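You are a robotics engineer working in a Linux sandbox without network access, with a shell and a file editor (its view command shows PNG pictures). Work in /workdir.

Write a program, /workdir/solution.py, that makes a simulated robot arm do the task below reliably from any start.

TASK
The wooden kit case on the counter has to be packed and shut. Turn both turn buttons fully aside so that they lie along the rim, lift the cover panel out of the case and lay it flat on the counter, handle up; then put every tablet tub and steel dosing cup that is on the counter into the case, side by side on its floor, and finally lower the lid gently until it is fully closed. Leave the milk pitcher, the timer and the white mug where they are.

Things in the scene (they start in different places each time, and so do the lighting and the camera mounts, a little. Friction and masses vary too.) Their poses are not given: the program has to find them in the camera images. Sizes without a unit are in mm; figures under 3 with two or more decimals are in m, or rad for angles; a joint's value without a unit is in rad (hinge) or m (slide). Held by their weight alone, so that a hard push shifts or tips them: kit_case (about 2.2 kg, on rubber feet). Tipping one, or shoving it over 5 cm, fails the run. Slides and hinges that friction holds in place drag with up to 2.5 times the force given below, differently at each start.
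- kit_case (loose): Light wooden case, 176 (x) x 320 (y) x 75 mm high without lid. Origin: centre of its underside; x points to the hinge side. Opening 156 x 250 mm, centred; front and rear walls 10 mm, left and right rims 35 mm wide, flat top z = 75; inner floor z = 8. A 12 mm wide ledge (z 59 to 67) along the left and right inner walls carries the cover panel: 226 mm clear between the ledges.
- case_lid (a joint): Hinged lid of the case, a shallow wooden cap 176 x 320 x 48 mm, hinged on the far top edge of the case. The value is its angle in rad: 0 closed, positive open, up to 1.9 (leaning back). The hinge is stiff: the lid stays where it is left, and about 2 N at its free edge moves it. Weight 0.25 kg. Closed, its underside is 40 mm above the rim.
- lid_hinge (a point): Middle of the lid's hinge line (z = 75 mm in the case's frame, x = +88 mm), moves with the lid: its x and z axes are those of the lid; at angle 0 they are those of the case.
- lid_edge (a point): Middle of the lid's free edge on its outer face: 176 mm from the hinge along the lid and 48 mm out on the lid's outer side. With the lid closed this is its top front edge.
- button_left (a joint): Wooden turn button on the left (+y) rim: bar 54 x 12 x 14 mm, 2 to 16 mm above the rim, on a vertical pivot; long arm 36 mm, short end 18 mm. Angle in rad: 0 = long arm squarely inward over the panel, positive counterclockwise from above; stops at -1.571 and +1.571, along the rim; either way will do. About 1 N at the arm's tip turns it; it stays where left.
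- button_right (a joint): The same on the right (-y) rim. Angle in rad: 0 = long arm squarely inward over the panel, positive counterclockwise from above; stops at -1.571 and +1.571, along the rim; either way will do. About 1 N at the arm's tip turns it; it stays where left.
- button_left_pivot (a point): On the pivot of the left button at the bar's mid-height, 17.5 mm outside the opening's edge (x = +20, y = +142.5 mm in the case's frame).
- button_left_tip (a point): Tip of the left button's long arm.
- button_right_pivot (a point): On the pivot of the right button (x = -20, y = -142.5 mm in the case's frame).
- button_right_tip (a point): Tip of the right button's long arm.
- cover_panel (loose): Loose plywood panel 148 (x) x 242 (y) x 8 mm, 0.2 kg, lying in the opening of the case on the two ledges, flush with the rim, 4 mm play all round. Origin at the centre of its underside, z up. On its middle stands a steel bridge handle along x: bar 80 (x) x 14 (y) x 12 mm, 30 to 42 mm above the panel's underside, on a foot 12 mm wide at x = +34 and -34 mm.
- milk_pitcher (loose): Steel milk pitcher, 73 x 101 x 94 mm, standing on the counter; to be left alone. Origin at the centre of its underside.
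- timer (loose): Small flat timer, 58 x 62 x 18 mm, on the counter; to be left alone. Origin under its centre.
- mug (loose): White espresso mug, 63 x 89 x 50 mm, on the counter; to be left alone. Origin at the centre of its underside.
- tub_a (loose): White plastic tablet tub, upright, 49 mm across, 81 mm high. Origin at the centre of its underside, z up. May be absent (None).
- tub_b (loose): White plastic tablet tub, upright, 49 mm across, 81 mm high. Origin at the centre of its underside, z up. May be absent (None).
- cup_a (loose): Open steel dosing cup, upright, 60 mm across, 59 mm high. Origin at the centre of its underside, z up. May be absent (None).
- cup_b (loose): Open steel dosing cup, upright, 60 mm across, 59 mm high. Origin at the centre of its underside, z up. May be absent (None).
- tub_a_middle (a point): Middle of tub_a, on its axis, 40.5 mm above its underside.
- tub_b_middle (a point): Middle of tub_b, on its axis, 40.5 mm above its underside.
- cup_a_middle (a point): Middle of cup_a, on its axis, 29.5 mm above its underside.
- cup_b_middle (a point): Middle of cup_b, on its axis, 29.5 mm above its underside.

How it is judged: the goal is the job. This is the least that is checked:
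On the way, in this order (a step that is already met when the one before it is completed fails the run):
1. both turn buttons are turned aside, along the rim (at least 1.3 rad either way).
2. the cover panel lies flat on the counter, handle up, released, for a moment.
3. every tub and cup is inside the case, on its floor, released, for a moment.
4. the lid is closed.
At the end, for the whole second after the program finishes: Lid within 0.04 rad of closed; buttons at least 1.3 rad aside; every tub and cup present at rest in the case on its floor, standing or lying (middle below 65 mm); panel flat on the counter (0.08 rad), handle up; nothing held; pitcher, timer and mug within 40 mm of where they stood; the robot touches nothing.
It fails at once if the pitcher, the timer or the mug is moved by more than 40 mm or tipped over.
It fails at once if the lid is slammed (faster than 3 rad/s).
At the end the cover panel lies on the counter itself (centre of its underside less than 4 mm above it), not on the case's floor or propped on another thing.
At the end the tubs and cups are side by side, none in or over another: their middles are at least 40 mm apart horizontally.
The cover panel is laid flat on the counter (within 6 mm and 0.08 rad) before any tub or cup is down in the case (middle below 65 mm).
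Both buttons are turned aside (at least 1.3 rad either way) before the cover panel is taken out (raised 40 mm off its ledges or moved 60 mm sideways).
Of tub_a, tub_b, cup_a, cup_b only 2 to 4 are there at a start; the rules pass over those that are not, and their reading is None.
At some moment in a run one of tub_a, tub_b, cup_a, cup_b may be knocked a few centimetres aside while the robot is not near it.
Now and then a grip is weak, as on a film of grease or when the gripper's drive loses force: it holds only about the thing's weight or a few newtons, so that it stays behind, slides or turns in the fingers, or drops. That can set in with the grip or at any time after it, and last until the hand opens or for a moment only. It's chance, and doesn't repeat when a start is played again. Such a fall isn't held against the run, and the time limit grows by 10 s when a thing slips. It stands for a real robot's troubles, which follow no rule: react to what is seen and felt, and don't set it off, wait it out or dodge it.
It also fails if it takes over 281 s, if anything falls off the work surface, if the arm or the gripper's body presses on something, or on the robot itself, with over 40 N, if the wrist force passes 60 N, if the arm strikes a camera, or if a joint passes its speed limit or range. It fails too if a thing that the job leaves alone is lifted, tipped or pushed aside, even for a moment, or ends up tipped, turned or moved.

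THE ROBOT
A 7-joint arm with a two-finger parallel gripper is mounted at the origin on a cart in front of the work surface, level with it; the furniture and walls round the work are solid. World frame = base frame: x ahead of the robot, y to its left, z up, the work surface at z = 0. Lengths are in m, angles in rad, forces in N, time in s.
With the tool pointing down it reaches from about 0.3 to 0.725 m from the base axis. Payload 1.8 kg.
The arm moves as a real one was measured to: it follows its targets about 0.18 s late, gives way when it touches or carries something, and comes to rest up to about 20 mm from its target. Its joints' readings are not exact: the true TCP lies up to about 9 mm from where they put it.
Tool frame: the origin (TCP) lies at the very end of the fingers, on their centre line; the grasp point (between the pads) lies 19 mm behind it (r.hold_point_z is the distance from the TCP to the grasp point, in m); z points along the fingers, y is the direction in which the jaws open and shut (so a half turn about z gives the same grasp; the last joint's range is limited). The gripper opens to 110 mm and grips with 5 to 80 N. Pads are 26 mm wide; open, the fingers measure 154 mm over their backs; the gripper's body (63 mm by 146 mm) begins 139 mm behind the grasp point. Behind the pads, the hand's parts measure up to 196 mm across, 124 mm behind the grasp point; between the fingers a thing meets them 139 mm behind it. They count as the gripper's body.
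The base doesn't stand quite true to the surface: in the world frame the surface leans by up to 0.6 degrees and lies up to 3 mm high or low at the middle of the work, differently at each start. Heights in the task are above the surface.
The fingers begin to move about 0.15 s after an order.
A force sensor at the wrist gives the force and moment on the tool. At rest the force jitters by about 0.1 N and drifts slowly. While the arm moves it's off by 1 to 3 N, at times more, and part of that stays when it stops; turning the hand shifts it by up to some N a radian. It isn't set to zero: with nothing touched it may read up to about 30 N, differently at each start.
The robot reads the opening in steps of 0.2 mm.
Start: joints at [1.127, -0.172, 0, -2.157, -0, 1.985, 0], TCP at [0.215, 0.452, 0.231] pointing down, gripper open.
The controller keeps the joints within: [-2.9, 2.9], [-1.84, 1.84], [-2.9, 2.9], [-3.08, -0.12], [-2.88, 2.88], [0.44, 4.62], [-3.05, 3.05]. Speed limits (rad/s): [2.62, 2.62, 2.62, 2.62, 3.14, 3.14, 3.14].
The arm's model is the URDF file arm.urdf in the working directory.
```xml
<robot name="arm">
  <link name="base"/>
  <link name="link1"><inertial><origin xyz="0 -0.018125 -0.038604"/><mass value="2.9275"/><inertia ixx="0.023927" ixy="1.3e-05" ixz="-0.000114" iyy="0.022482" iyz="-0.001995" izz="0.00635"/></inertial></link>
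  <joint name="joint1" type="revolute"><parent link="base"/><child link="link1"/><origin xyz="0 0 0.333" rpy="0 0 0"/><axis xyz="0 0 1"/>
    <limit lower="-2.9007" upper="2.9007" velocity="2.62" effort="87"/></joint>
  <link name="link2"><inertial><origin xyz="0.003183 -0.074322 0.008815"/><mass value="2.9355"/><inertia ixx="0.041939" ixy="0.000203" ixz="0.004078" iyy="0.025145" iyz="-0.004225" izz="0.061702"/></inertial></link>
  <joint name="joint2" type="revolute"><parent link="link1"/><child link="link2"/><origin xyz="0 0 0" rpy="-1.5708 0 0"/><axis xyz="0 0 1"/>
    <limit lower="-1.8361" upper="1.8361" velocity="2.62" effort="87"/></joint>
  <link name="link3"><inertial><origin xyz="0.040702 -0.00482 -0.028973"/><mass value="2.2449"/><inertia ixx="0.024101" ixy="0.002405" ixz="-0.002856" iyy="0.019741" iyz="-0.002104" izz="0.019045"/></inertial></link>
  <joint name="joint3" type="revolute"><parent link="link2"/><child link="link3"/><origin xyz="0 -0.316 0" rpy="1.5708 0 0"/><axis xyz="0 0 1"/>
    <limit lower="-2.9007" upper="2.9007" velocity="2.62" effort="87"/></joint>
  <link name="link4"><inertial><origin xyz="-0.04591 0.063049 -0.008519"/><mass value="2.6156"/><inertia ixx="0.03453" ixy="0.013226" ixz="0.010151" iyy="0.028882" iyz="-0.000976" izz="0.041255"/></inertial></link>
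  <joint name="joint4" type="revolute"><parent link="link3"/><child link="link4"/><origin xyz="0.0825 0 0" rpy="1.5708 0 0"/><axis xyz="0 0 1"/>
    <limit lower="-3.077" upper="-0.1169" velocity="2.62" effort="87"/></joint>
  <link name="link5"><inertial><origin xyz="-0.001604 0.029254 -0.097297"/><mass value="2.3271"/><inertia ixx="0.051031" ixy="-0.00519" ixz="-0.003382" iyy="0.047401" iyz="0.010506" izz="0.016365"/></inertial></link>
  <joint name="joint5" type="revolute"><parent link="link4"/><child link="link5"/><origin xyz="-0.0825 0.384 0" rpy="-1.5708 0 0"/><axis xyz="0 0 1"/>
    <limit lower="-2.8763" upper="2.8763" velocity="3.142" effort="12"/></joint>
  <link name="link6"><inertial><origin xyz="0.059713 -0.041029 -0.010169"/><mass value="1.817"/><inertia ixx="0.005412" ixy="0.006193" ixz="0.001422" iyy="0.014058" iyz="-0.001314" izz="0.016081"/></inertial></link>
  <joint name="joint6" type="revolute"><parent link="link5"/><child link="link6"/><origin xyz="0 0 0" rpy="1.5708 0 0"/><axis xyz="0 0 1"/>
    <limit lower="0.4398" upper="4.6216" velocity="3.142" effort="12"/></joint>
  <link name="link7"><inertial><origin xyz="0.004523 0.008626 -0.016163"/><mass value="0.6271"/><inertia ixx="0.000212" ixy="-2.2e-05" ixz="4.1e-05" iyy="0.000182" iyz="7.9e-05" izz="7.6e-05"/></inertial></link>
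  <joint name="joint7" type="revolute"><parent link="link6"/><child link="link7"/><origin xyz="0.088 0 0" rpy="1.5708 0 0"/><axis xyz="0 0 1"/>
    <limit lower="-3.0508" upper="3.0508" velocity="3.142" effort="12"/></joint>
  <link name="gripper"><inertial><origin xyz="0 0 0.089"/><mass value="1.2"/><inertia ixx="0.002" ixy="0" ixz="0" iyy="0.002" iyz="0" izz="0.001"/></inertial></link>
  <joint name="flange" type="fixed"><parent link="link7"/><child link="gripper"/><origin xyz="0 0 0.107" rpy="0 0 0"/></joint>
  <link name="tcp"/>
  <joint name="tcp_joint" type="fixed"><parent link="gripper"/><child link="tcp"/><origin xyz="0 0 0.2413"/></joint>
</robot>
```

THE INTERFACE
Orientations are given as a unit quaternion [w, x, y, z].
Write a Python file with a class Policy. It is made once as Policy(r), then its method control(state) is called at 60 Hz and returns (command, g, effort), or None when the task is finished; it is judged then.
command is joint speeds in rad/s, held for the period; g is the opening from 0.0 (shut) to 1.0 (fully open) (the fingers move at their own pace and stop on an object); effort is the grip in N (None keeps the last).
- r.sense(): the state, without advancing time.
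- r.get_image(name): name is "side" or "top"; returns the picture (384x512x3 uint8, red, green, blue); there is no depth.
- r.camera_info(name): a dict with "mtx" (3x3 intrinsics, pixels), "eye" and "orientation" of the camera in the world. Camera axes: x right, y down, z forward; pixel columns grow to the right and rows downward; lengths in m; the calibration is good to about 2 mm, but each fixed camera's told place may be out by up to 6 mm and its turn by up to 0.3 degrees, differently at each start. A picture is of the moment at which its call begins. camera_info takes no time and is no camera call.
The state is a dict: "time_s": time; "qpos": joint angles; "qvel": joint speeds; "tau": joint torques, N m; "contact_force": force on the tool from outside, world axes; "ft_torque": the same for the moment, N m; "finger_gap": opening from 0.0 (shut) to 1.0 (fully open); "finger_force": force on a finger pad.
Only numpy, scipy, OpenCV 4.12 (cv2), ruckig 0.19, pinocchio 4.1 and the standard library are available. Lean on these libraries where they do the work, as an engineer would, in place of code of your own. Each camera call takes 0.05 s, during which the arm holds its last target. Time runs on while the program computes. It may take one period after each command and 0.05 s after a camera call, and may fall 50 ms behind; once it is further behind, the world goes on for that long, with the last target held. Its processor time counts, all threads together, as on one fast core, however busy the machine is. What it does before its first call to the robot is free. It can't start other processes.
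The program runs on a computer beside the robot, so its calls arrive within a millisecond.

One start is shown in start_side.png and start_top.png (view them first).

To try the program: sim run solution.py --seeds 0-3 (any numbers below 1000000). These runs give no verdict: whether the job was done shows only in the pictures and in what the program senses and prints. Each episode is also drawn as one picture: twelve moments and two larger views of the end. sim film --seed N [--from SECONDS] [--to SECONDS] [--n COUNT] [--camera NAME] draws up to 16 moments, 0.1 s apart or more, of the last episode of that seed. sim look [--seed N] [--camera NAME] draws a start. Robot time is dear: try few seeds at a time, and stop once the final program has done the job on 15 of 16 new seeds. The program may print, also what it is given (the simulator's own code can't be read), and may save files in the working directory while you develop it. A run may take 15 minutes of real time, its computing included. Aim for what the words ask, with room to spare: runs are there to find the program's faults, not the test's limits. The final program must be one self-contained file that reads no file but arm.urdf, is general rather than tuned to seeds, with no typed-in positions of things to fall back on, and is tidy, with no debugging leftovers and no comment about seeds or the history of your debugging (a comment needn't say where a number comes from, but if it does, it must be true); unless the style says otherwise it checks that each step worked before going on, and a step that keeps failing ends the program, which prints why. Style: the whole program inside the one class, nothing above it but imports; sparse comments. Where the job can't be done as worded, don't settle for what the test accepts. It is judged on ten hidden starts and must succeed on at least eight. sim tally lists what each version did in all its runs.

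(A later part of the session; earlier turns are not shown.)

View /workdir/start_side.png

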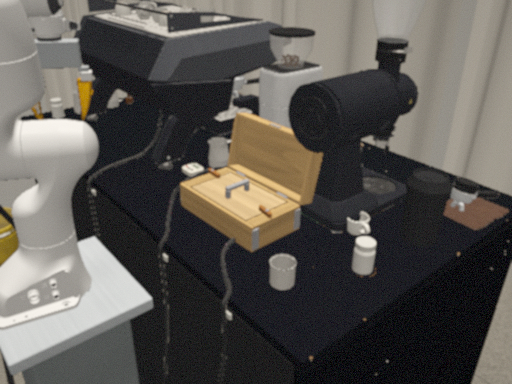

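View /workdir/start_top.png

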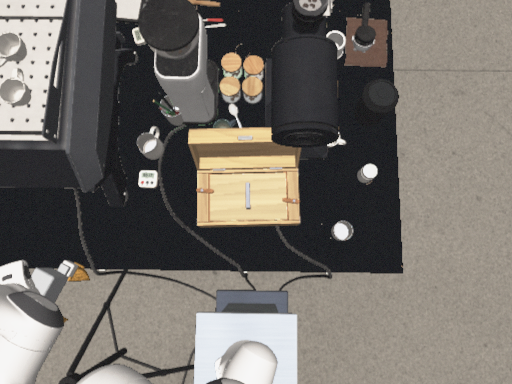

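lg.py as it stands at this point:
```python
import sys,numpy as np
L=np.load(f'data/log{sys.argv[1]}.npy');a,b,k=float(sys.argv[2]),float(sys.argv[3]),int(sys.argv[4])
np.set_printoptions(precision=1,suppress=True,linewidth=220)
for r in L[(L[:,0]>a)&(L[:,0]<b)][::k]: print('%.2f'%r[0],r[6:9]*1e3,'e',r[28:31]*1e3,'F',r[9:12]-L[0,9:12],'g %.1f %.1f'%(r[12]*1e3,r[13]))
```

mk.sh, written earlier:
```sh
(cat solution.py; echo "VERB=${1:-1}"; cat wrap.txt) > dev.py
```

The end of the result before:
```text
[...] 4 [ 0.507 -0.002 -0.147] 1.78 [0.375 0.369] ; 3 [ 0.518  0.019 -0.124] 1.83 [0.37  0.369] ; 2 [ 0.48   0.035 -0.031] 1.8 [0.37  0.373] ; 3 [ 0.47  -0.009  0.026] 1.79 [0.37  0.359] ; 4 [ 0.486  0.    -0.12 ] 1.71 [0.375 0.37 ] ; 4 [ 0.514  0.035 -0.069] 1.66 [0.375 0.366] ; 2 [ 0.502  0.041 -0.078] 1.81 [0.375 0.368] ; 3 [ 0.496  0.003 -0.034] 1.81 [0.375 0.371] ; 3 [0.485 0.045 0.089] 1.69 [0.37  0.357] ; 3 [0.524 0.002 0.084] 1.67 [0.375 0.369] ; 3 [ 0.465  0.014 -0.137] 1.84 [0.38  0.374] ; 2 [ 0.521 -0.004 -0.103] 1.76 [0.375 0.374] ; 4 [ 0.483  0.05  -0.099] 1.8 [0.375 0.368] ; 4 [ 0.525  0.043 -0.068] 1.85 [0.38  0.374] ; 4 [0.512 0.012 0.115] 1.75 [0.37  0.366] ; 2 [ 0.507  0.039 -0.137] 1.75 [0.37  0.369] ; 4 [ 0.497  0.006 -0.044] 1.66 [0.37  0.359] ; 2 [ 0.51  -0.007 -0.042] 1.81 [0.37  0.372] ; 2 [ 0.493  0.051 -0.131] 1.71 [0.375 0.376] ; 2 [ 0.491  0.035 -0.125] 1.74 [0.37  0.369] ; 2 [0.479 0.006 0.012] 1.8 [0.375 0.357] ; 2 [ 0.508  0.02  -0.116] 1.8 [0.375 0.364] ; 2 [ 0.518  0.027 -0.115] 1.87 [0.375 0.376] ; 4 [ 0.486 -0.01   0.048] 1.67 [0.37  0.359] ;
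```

```bash
cd /workdir; sim run solution.py --seeds 100-107
```

```text
seed 100: ran (103.46 s, 2.31 s of it while the program computed)
  peaks (forces smoothed over 0.04 s; joint_speed as a share of its limit): {'wrist_N': 9.07, 'joint_speed': 0.39}
  printed:
    52 s, laying the panel down: the fingers did not close on it as expected
    63 s, laying the panel down: the fingers did not close on it as expected
    75 s, laying the panel down: the fingers did not close on it as expected
    86 s, laying the panel down: the fingers did not close on it as expected
    98 s, laying the panel down: the fingers did not close on it as expected
    Stopped: laying the panel down keeps failing: the fingers did not close on it as expected
seed 101: ran (142.52 s, 1.64 s of it while the program computed)
  peaks (forces smoothed over 0.04 s; joint_speed as a share of its limit): {'wrist_N': 13.38, 'joint_speed': 0.39}
  printed:
    Lid shut on 3 of 3 things.
seed 102: ran (102.88 s, 2.37 s of it while the program computed)
  peaks (forces smoothed over 0.04 s; joint_speed as a share of its limit): {'wrist_N': 8.66, 'joint_speed': 0.39}
  printed:
    52 s, laying the panel down: the fingers did not close on it as expected
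    64 s, laying the panel down: the fingers did not close on it as expected
    75 s, laying the panel down: the grip is weak
    86 s, laying the panel down: the fingers did not close on it as expected
    97 s, laying the panel down: the fingers did not close on it as expected
    Stopped: laying the panel down keeps failing: the fingers did not close on it as expected
seed 103: ran (142.02 s, 1.43 s of it while the program computed)
  peaks (forces smoothed over 0.04 s; joint_speed as a share of its limit): {'wrist_N': 13.93, 'joint_speed': 0.37}
  printed:
    Lid shut on 3 of 3 things.
seed 104: ran (157.58 s, 2.05 s of it while the program computed)
  peaks (forces smoothed over 0.04 s; joint_speed as a share of its limit): {'wrist_N': 11.78, 'joint_speed': 0.38}
  printed:
    92 s, packing: the grip is weak
    Lid shut on 3 of 3 things.
seed 105: ran (121.17 s, 1.07 s of it while the program computed)
  peaks (forces smoothed over 0.04 s; joint_speed as a share of its limit): {'wrist_N': 14.39, 'joint_speed': 0.38}
  printed:
    Lid shut on 2 of 2 things.
seed 106: ran (162.12 s, 2.31 s of it while the program computed)
  peaks (forces smoothed over 0.04 s; joint_speed as a share of its limit): {'wrist_N': 12.57, 'joint_speed': 0.39}
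  printed:
    Lid shut on 4 of 4 things.
seed 107: ran (161.92 s, 2.42 s of it while the program computed)
  peaks (forces smoothed over 0.04 s; joint_speed as a share of its limit): {'wrist_N': 11.25, 'joint_speed': 0.38}
  printed:
    Lid shut on 4 of 4 things.
seed 100 drawn, picture: /workdir/pics/film_49_100.png
seed 101 drawn, picture: /workdir/pics/film_49_101.png
seed 102 drawn, picture: /workdir/pics/film_49_102.png
seed 103 drawn, picture: /workdir/pics/film_49_103.png
seed 104 drawn, picture: /workdir/pics/film_49_104.png
seed 105 drawn, picture: /workdir/pics/film_49_105.png
seed 106 drawn, picture: /workdir/pics/film_49_106.png
seed 107 drawn, picture: /workdir/pics/film_49_107.png
8 run
```

```bash
cd /workdir; sh mk.sh 1; cat dev.py > d2.py; cat >> d2.py <<'E'
Dev=Policy
class Policy(Dev):
    def grip(s,*a):
        s.opening=0
        for e in (60.,40.,20.):
            s.effort=e; yield from s.wait(1); s.p('effort',e,'gap',s.gap(),s.state['finger_force'])
        s.opening=.05; yield from s.wait(.7)
        s.steps=iter([]); yield
E
sim run d2.py --seeds 100,102 | grep -v WARN | cut -c1-170
```

```text
seed 100: ran (55.65 s, 0.8 s of it while the program computed)
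  peaks (forces smoothed over 0.04 s; joint_speed as a share of its limit): {'wrist_N': 9.06, 'joint_speed': 0.39}
  printed:
    id 98727
    0.0 look 0 [ 0.513  0.014 -0.144] lid 1.799 btn -0.18 0.30 h [ 0.514  0.012  0.11  -0.135] | cup b0.0 [ 0.393 -0.308] 1.00; cup b0.0 [ 0.461 -0.392] 0.92; tub b0.0 [ 
    6.4   touch True [-29.4  70.2  79.9] gap 0.5
    10.9   touch True [-29.5 -70.2  80. ] gap 0.5
    11.9 frame [0.    0.    0.003] twist 0.0000 slope -0.0009
    17.0   touch True [-93.   -0.1  59.5] gap 0.5
    23.0   touch True [-50.  181.1  60.1] gap 0.5
    24.0 frame [0.009 0.007 0.003] twist 0.0000 slope -0.0009
    31.5   touch True [ -2.4 130.3  80.8] gap 0.5
    40.0   touch True [ -42.3 -131.5   80.4] gap 0.5
    44.7 look 1 [ 0.513  0.014 -0.144] lid 1.797 btn -1.56 1.57 h [ 0.514  0.012  0.11  -0.137] | cup b0.0 [ 0.494 -0.379] 0.95; cup b0.0 [ 0.393 -0.308] 1.00; tub b0.0 [
    50.6   touch False [ 1.4 -1.1 82. ] gap 49.9
    51.6 effort 60.0 gap 0.01116923076923077 59.998811825360576
    52.6 effort 40.0 gap 0.011497737556561085 39.999277305137184
    53.6 effort 20.0 gap 0.011826244343891403 19.999610111008224
seed 102: ran (56.33 s, 1.15 s of it while the program computed)
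  peaks (forces smoothed over 0.04 s; joint_speed as a share of its limit): {'wrist_N': 8.77, 'joint_speed': 0.39}
  printed:
    id 82698
    0.0 look 0 [ 0.48   0.023 -0.055] lid 1.864 btn -0.15 -0.22 h [ 0.481  0.024  0.112 -0.05 ] | cup b0.0 [ 0.483 -0.38 ] 0.95; tub b0.0 [ 0.529 -0.284] 1.00; tub b0.0 [
    6.8   touch True [-29.4  70.2  78.9] gap 0.5
    11.4   touch True [-29.5 -69.7  78. ] gap 0.5
    12.4 frame [0.    0.    0.001] twist 0.0000 slope 0.0065
    16.9   touch True [-99.9   0.4  59.8] gap 0.5
    23.5   touch True [-50.1 170.3  60. ] gap 0.5
    24.5 frame [ 0.001 -0.003  0.001] twist 0.0000 slope 0.0065
    31.9   touch True [ -2.  129.3  80.6] gap 0.5
    40.8   touch True [ -43.4 -132.2   80.6] gap 0.5
    45.5 look 1 [ 0.48   0.023 -0.055] lid 1.863 btn -1.58 1.54 h [ 0.481  0.024  0.112 -0.054] | cup b0.0 [ 0.482 -0.38 ] 0.95; tub b0.0 [ 0.563 -0.254] 1.00; tub b0.0 [
    51.3   touch False [ 0.5  1.4 84. ] gap 49.9
    52.3 effort 60.0 gap 0.01116923076923077 59.988722878892986
    53.3 effort 40.0 gap 0.011497737556561085 39.98890769391437
    54.3 effort 20.0 gap 0.011826244343891403 19.991458170684382
seed 100 drawn, picture: /workdir/pics/film_51_100.png
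seed 102 drawn, picture: /workdir/pics/film_51_102.png
2 run
```

```bash
cd /workdir; python3 lg.py 98727 50.5 51.8 2 | cut -d' ' -f1,2- | awk '{print $1,$(NF-1),$NF}' | tr '\n' ';'; echo; python3 lg.py 82698 51.2 52.5 2 | awk '{print $1,$(NF-1),$NF}' | tr '\n' ';'; echo; python3 lg.py 22657 56.4 57.6 2 | awk '{print $1,$(NF-1),$NF}' | tr '\n' ';'; echo;  python3 lg.py 98727 53.5 54.8 2 | awk '{print $1,$(NF-1),$NF}' | tr '\n' ';'; sim film --seed 100 --from 50 --to 52 --n 4 2>&1 | tail -1
```

```text
50.52 49.9 0.0;50.55 49.9 0.0;50.58 49.9 0.0;50.62 49.9 0.0;50.65 49.9 0.0;50.68 49.9 0.0;50.72 49.9 0.0;50.75 49.9 0.0;50.78 49.9 0.0;50.82 45.2 0.0;50.85 35.8 0.0;50.88 24.1 0.0;50.92 12.6 9.5;50.95 11.2 60.0;50.98 11.2 60.0;51.02 11.2 60.0;51.05 11.2 60.0;51.08 11.2 60.0;51.12 11.2 60.0;51.15 11.2 60.0;51.18 11.2 60.0;51.22 11.2 60.0;51.25 11.2 60.0;51.28 11.2 60.0;51.32 11.2 60.0;51.35 11.2 60.0;51.38 11.2 60.0;51.42 11.2 60.0;51.45 11.2 60.0;51.48 11.2 60.0;51.52 11.2 60.0;51.55 11.2 60.0;51.58 11.2 60.0;51.62 11.2 60.0;51.65 11.5 40.0;51.68 11.5 40.0;51.72 11.5 40.0;51.75 11.5 40.0;51.78 11.5 40.0;
51.22 49.9 0.0;51.25 49.9 0.0;51.28 49.9 0.0;51.32 49.9 0.0;51.35 49.9 0.0;51.38 49.9 0.0;51.42 49.9 0.0;51.45 49.9 0.0;51.48 48.5 0.0;51.52 40.9 0.0;51.55 30.2 0.0;51.58 17.9 0.7;51.62 11.2 60.0;51.65 11.2 60.0;51.68 11.2 60.0;51.72 11.2 60.0;51.75 11.2 60.0;51.78 11.2 60.0;51.82 11.2 60.0;51.85 11.2 60.0;51.88 11.2 60.0;51.92 11.2 60.0;51.95 11.2 60.0;51.98 11.2 60.0;52.02 11.2 60.0;52.05 11.2 60.0;52.08 11.2 60.0;52.12 11.2 60.0;52.15 11.2 60.0;52.18 11.2 60.0;52.22 11.2 60.0;52.25 11.2 60.0;52.28 11.2 60.0;52.32 11.2 60.0;52.35 11.5 40.0;52.38 11.5 40.0;52.42 11.5 40.0;52.45 11.5 40.0;52.48 11.5 40.0;
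56.41 49.9 0.0;56.44 49.9 0.0;56.47 49.9 0.0;56.51 49.9 0.0;56.54 49.9 0.0;56.58 49.9 0.0;56.61 49.9 0.0;56.64 48.5 0.0;56.67 40.9 0.0;56.71 30.2 0.0;56.74 17.9 3.1;56.78 11.2 60.0;56.81 11.2 60.0;56.84 11.2 60.0;56.88 11.2 60.0;56.91 11.2 60.0;56.94 11.2 60.0;56.97 11.2 60.0;57.01 11.2 60.0;57.04 11.2 60.0;57.08 11.2 60.0;57.11 11.2 60.0;57.14 11.2 60.0;57.17 11.2 60.0;57.21 11.2 60.0;57.24 11.2 60.0;57.28 11.2 60.0;57.31 11.2 60.0;57.34 11.2 60.0;57.38 11.2 60.0;57.41 11.2 60.0;57.44 11.2 60.0;57.47 11.2 60.0;57.51 11.2 60.0;57.54 11.2 60.0;57.58 11.2 60.0;
53.52 11.8 20.0;53.55 11.8 20.0;53.58 11.8 20.0;53.62 11.8 20.0;53.65 11.8 20.0;53.68 11.8 20.0;53.72 11.8 20.0;53.75 11.8 20.0;53.78 11.8 20.0;53.82 16.6 0.0;53.85 26.0 0.0;53.88 37.1 0.0;53.92 43.5 0.0;53.95 46.8 0.0;53.98 48.5 0.0;54.02 49.3 0.0;54.05 49.6 0.0;54.08 49.8 0.0;54.12 49.9 0.0;54.15 49.9 0.0;54.18 49.9 0.0;54.22 49.9 0.0;54.25 49.9 0.0;54.28 49.9 0.0;54.32 49.9 0.0;54.35 49.9 0.0;picture: /workdir/pics/part_0_100.png
```

View /workdir/pics/film_49_100.png

View /workdir/pics/film_49_102.png

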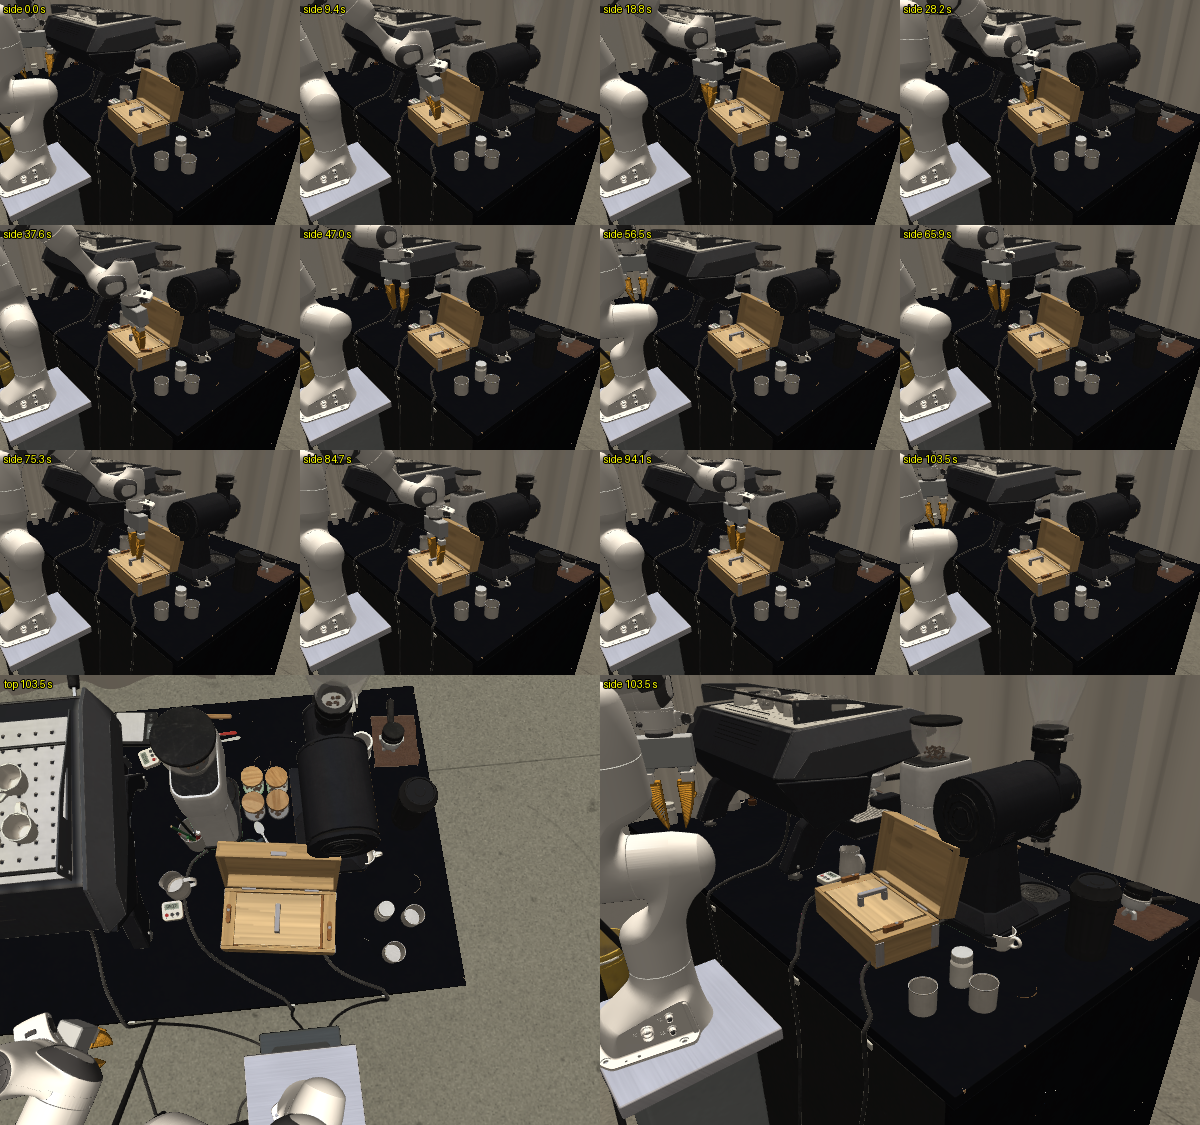

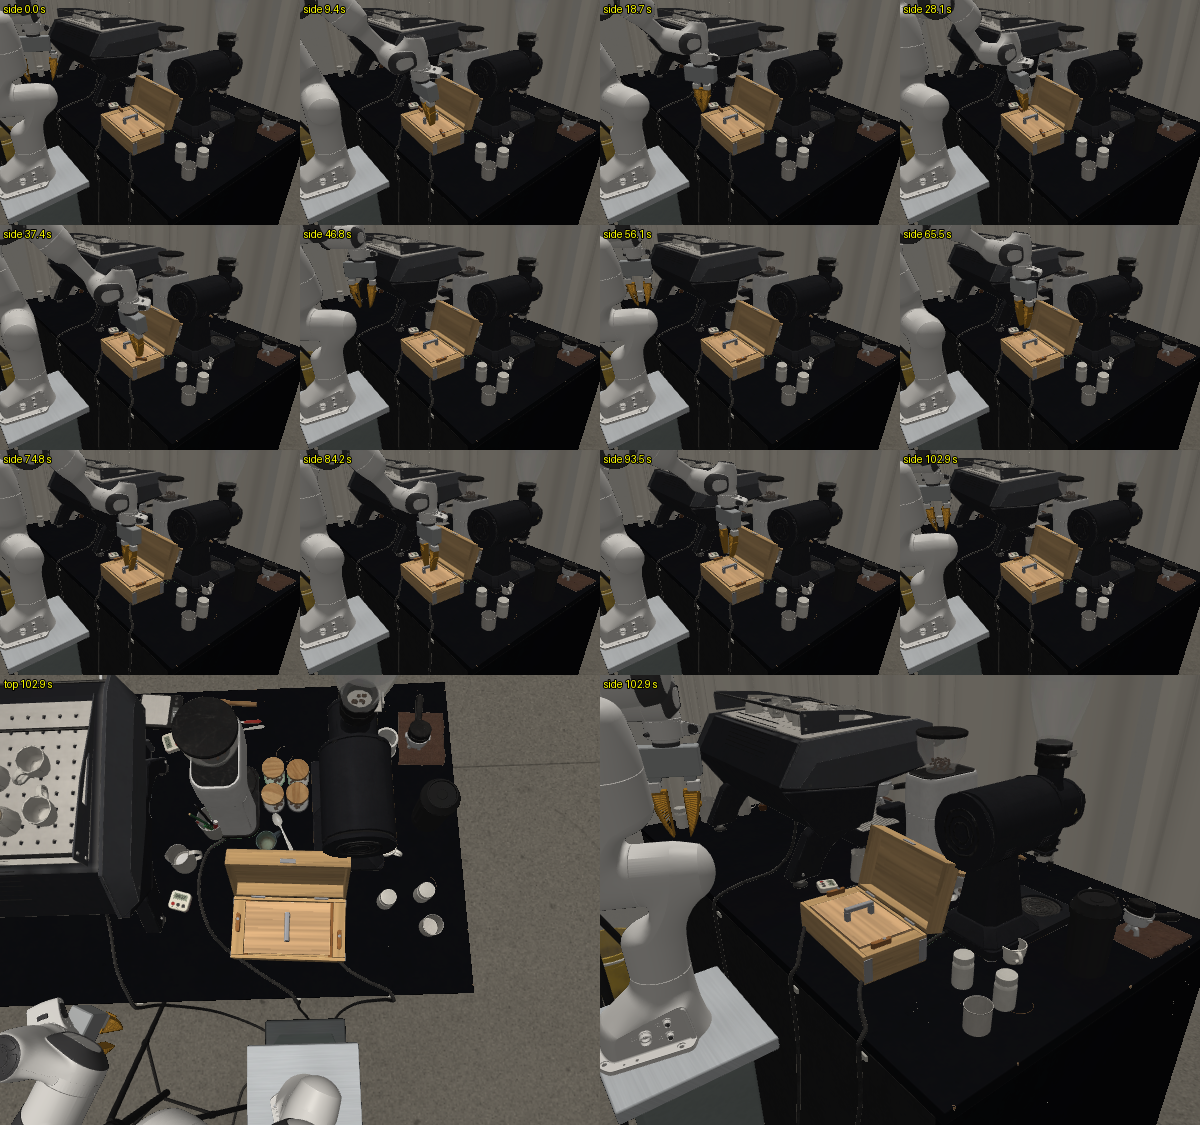

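```bash
cd /workdir; python3 -c "
import cv2,numpy as np
T=[]
for f in ('film_49_100','film_49_102','film_49_101'):
    T.append(cv2.resize(cv2.imread(f'pics/{f}.png')[730:860,620:740],None,fx=5,fy=5,interpolation=cv2.INTER_CUBIC))
a=np.hstack(T)
T=[]
for f,(r,c) in (('film_49_100',(2,0)),('film_49_100',(2,1)),('film_49_100',(2,2)),('film_49_102',(1,3)),('film_49_102',(2,0)),('film_49_102',(2,1))):
    T.append(cv2.resize(cv2.imread(f'pics/{f}.png')[r*225+40:r*225+140,c*300+105:c*300+165],None,fx=5,fy=5,interpolation=cv2.INTER_CUBIC))
cv2.imwrite('pics/a.png',cv2.convertScaleAbs(np.vstack([a,np.hstack(T)]),alpha=1.6))"; sim tally solution.py; grep -n -A16 "def gap" solution.py;  grep -n -A18 "def grip(" solution.py
```

View /workdir/pics/a.png

```text
version 1, cap.py: 1 runs, on seeds 0; peak wrist force 0 N, highest fall 0 mm, largest shift of a thing to be left alone 0 mm
version 2, cap.py: 23 runs, on seeds 1-23; peak wrist force 0 N, highest fall 0 mm, largest shift of a thing to be left alone 0 mm
version 3, exp1.py: 1 runs, on seeds 0; peak wrist force 18 N, highest fall 0 mm, largest shift of a thing to be left alone 0 mm
version 4, exp1.py: 1 runs, on seeds 0; peak wrist force 18 N, highest fall 0 mm, largest shift of a thing to be left alone 0 mm
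version 5, exp2.py: 1 runs, on seeds 1; peak wrist force 3 N, highest fall 0 mm, largest shift of a thing to be left alone 0 mm
version 6, dev.py: 1 runs, on seeds 0; peak wrist force 20 N, highest fall 0 mm, largest shift of a thing to be left alone 0 mm
version 7, exc.py: 1 runs, on seeds 2; peak wrist force 4 N, highest fall 0 mm, largest shift of a thing to be left alone 0 mm
version 8, dev.py: 4 runs, on seeds 1-4; peak wrist force 15 N, highest fall 0 mm, largest shift of a thing to be left alone 0 mm
version 9, devinj.py: 4 runs, on seeds 5-8; peak wrist force 16 N, highest fall 86 mm, largest shift of a thing to be left alone 0 mm
version 10, devinj.py: 4 runs, on seeds 5,9-11; peak wrist force 12 N, highest fall 93 mm, largest shift of a thing to be left alone 0 mm
version 11, solution.py as it stands: 8 runs, on seeds 100-107; peak wrist force 14 N, highest fall 0 mm, largest shift of a thing to be left alone 0 mm
version 12, d2.py: 2 runs, on seeds 100,102; peak wrist force 9 N, highest fall 0 mm, largest shift of a thing to be left alone 0 mm
475:    def gap(self):
476-        return self.state["finger_gap"] * self.STROKE
477-
478-    def gripping(self):
479-        return self.held is not None and self.gap() > min(0.6 * self.held, 0.036)
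480-
481-    def weak(self):
482-        return max(self.squeezes) < 0.3 * self.effort
483-
484-    def grip(self, thinnest, thickest, effort):
485-        self.opening, self.effort = 0, effort
486-        yield from self.wait(0.8)
487-        self.held = max(self.gap(), thinnest)
488-        if not thinnest < self.gap() < thickest:
489-            yield from self.release(0.03)
490-            raise self.Fault("the fingers did not close on it as expected")
491-        if self.weak():
484:    def grip(self, thinnest, thickest, effort):
485-        self.opening, self.effort = 0, effort
486-        yield from self.wait(0.8)
487-        self.held = max(self.gap(), thinnest)
488-        if not thinnest < self.gap() < thickest:
489-            yield from self.release(0.03)
490-            raise self.Fault("the fingers did not close on it as expected")
491-        if self.weak():
492-            yield from self.release()
493-            raise self.Fault("the grip is weak")
494-
495-    def release(self, play=0.012):
496-        self.opening = min(max(self.held, self.gap()) + play, self.STROKE)
497-        self.held = None
498-        yield from self.wait(0.6)
499-
500-    # Vision
501-
502-    def look(self):
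```

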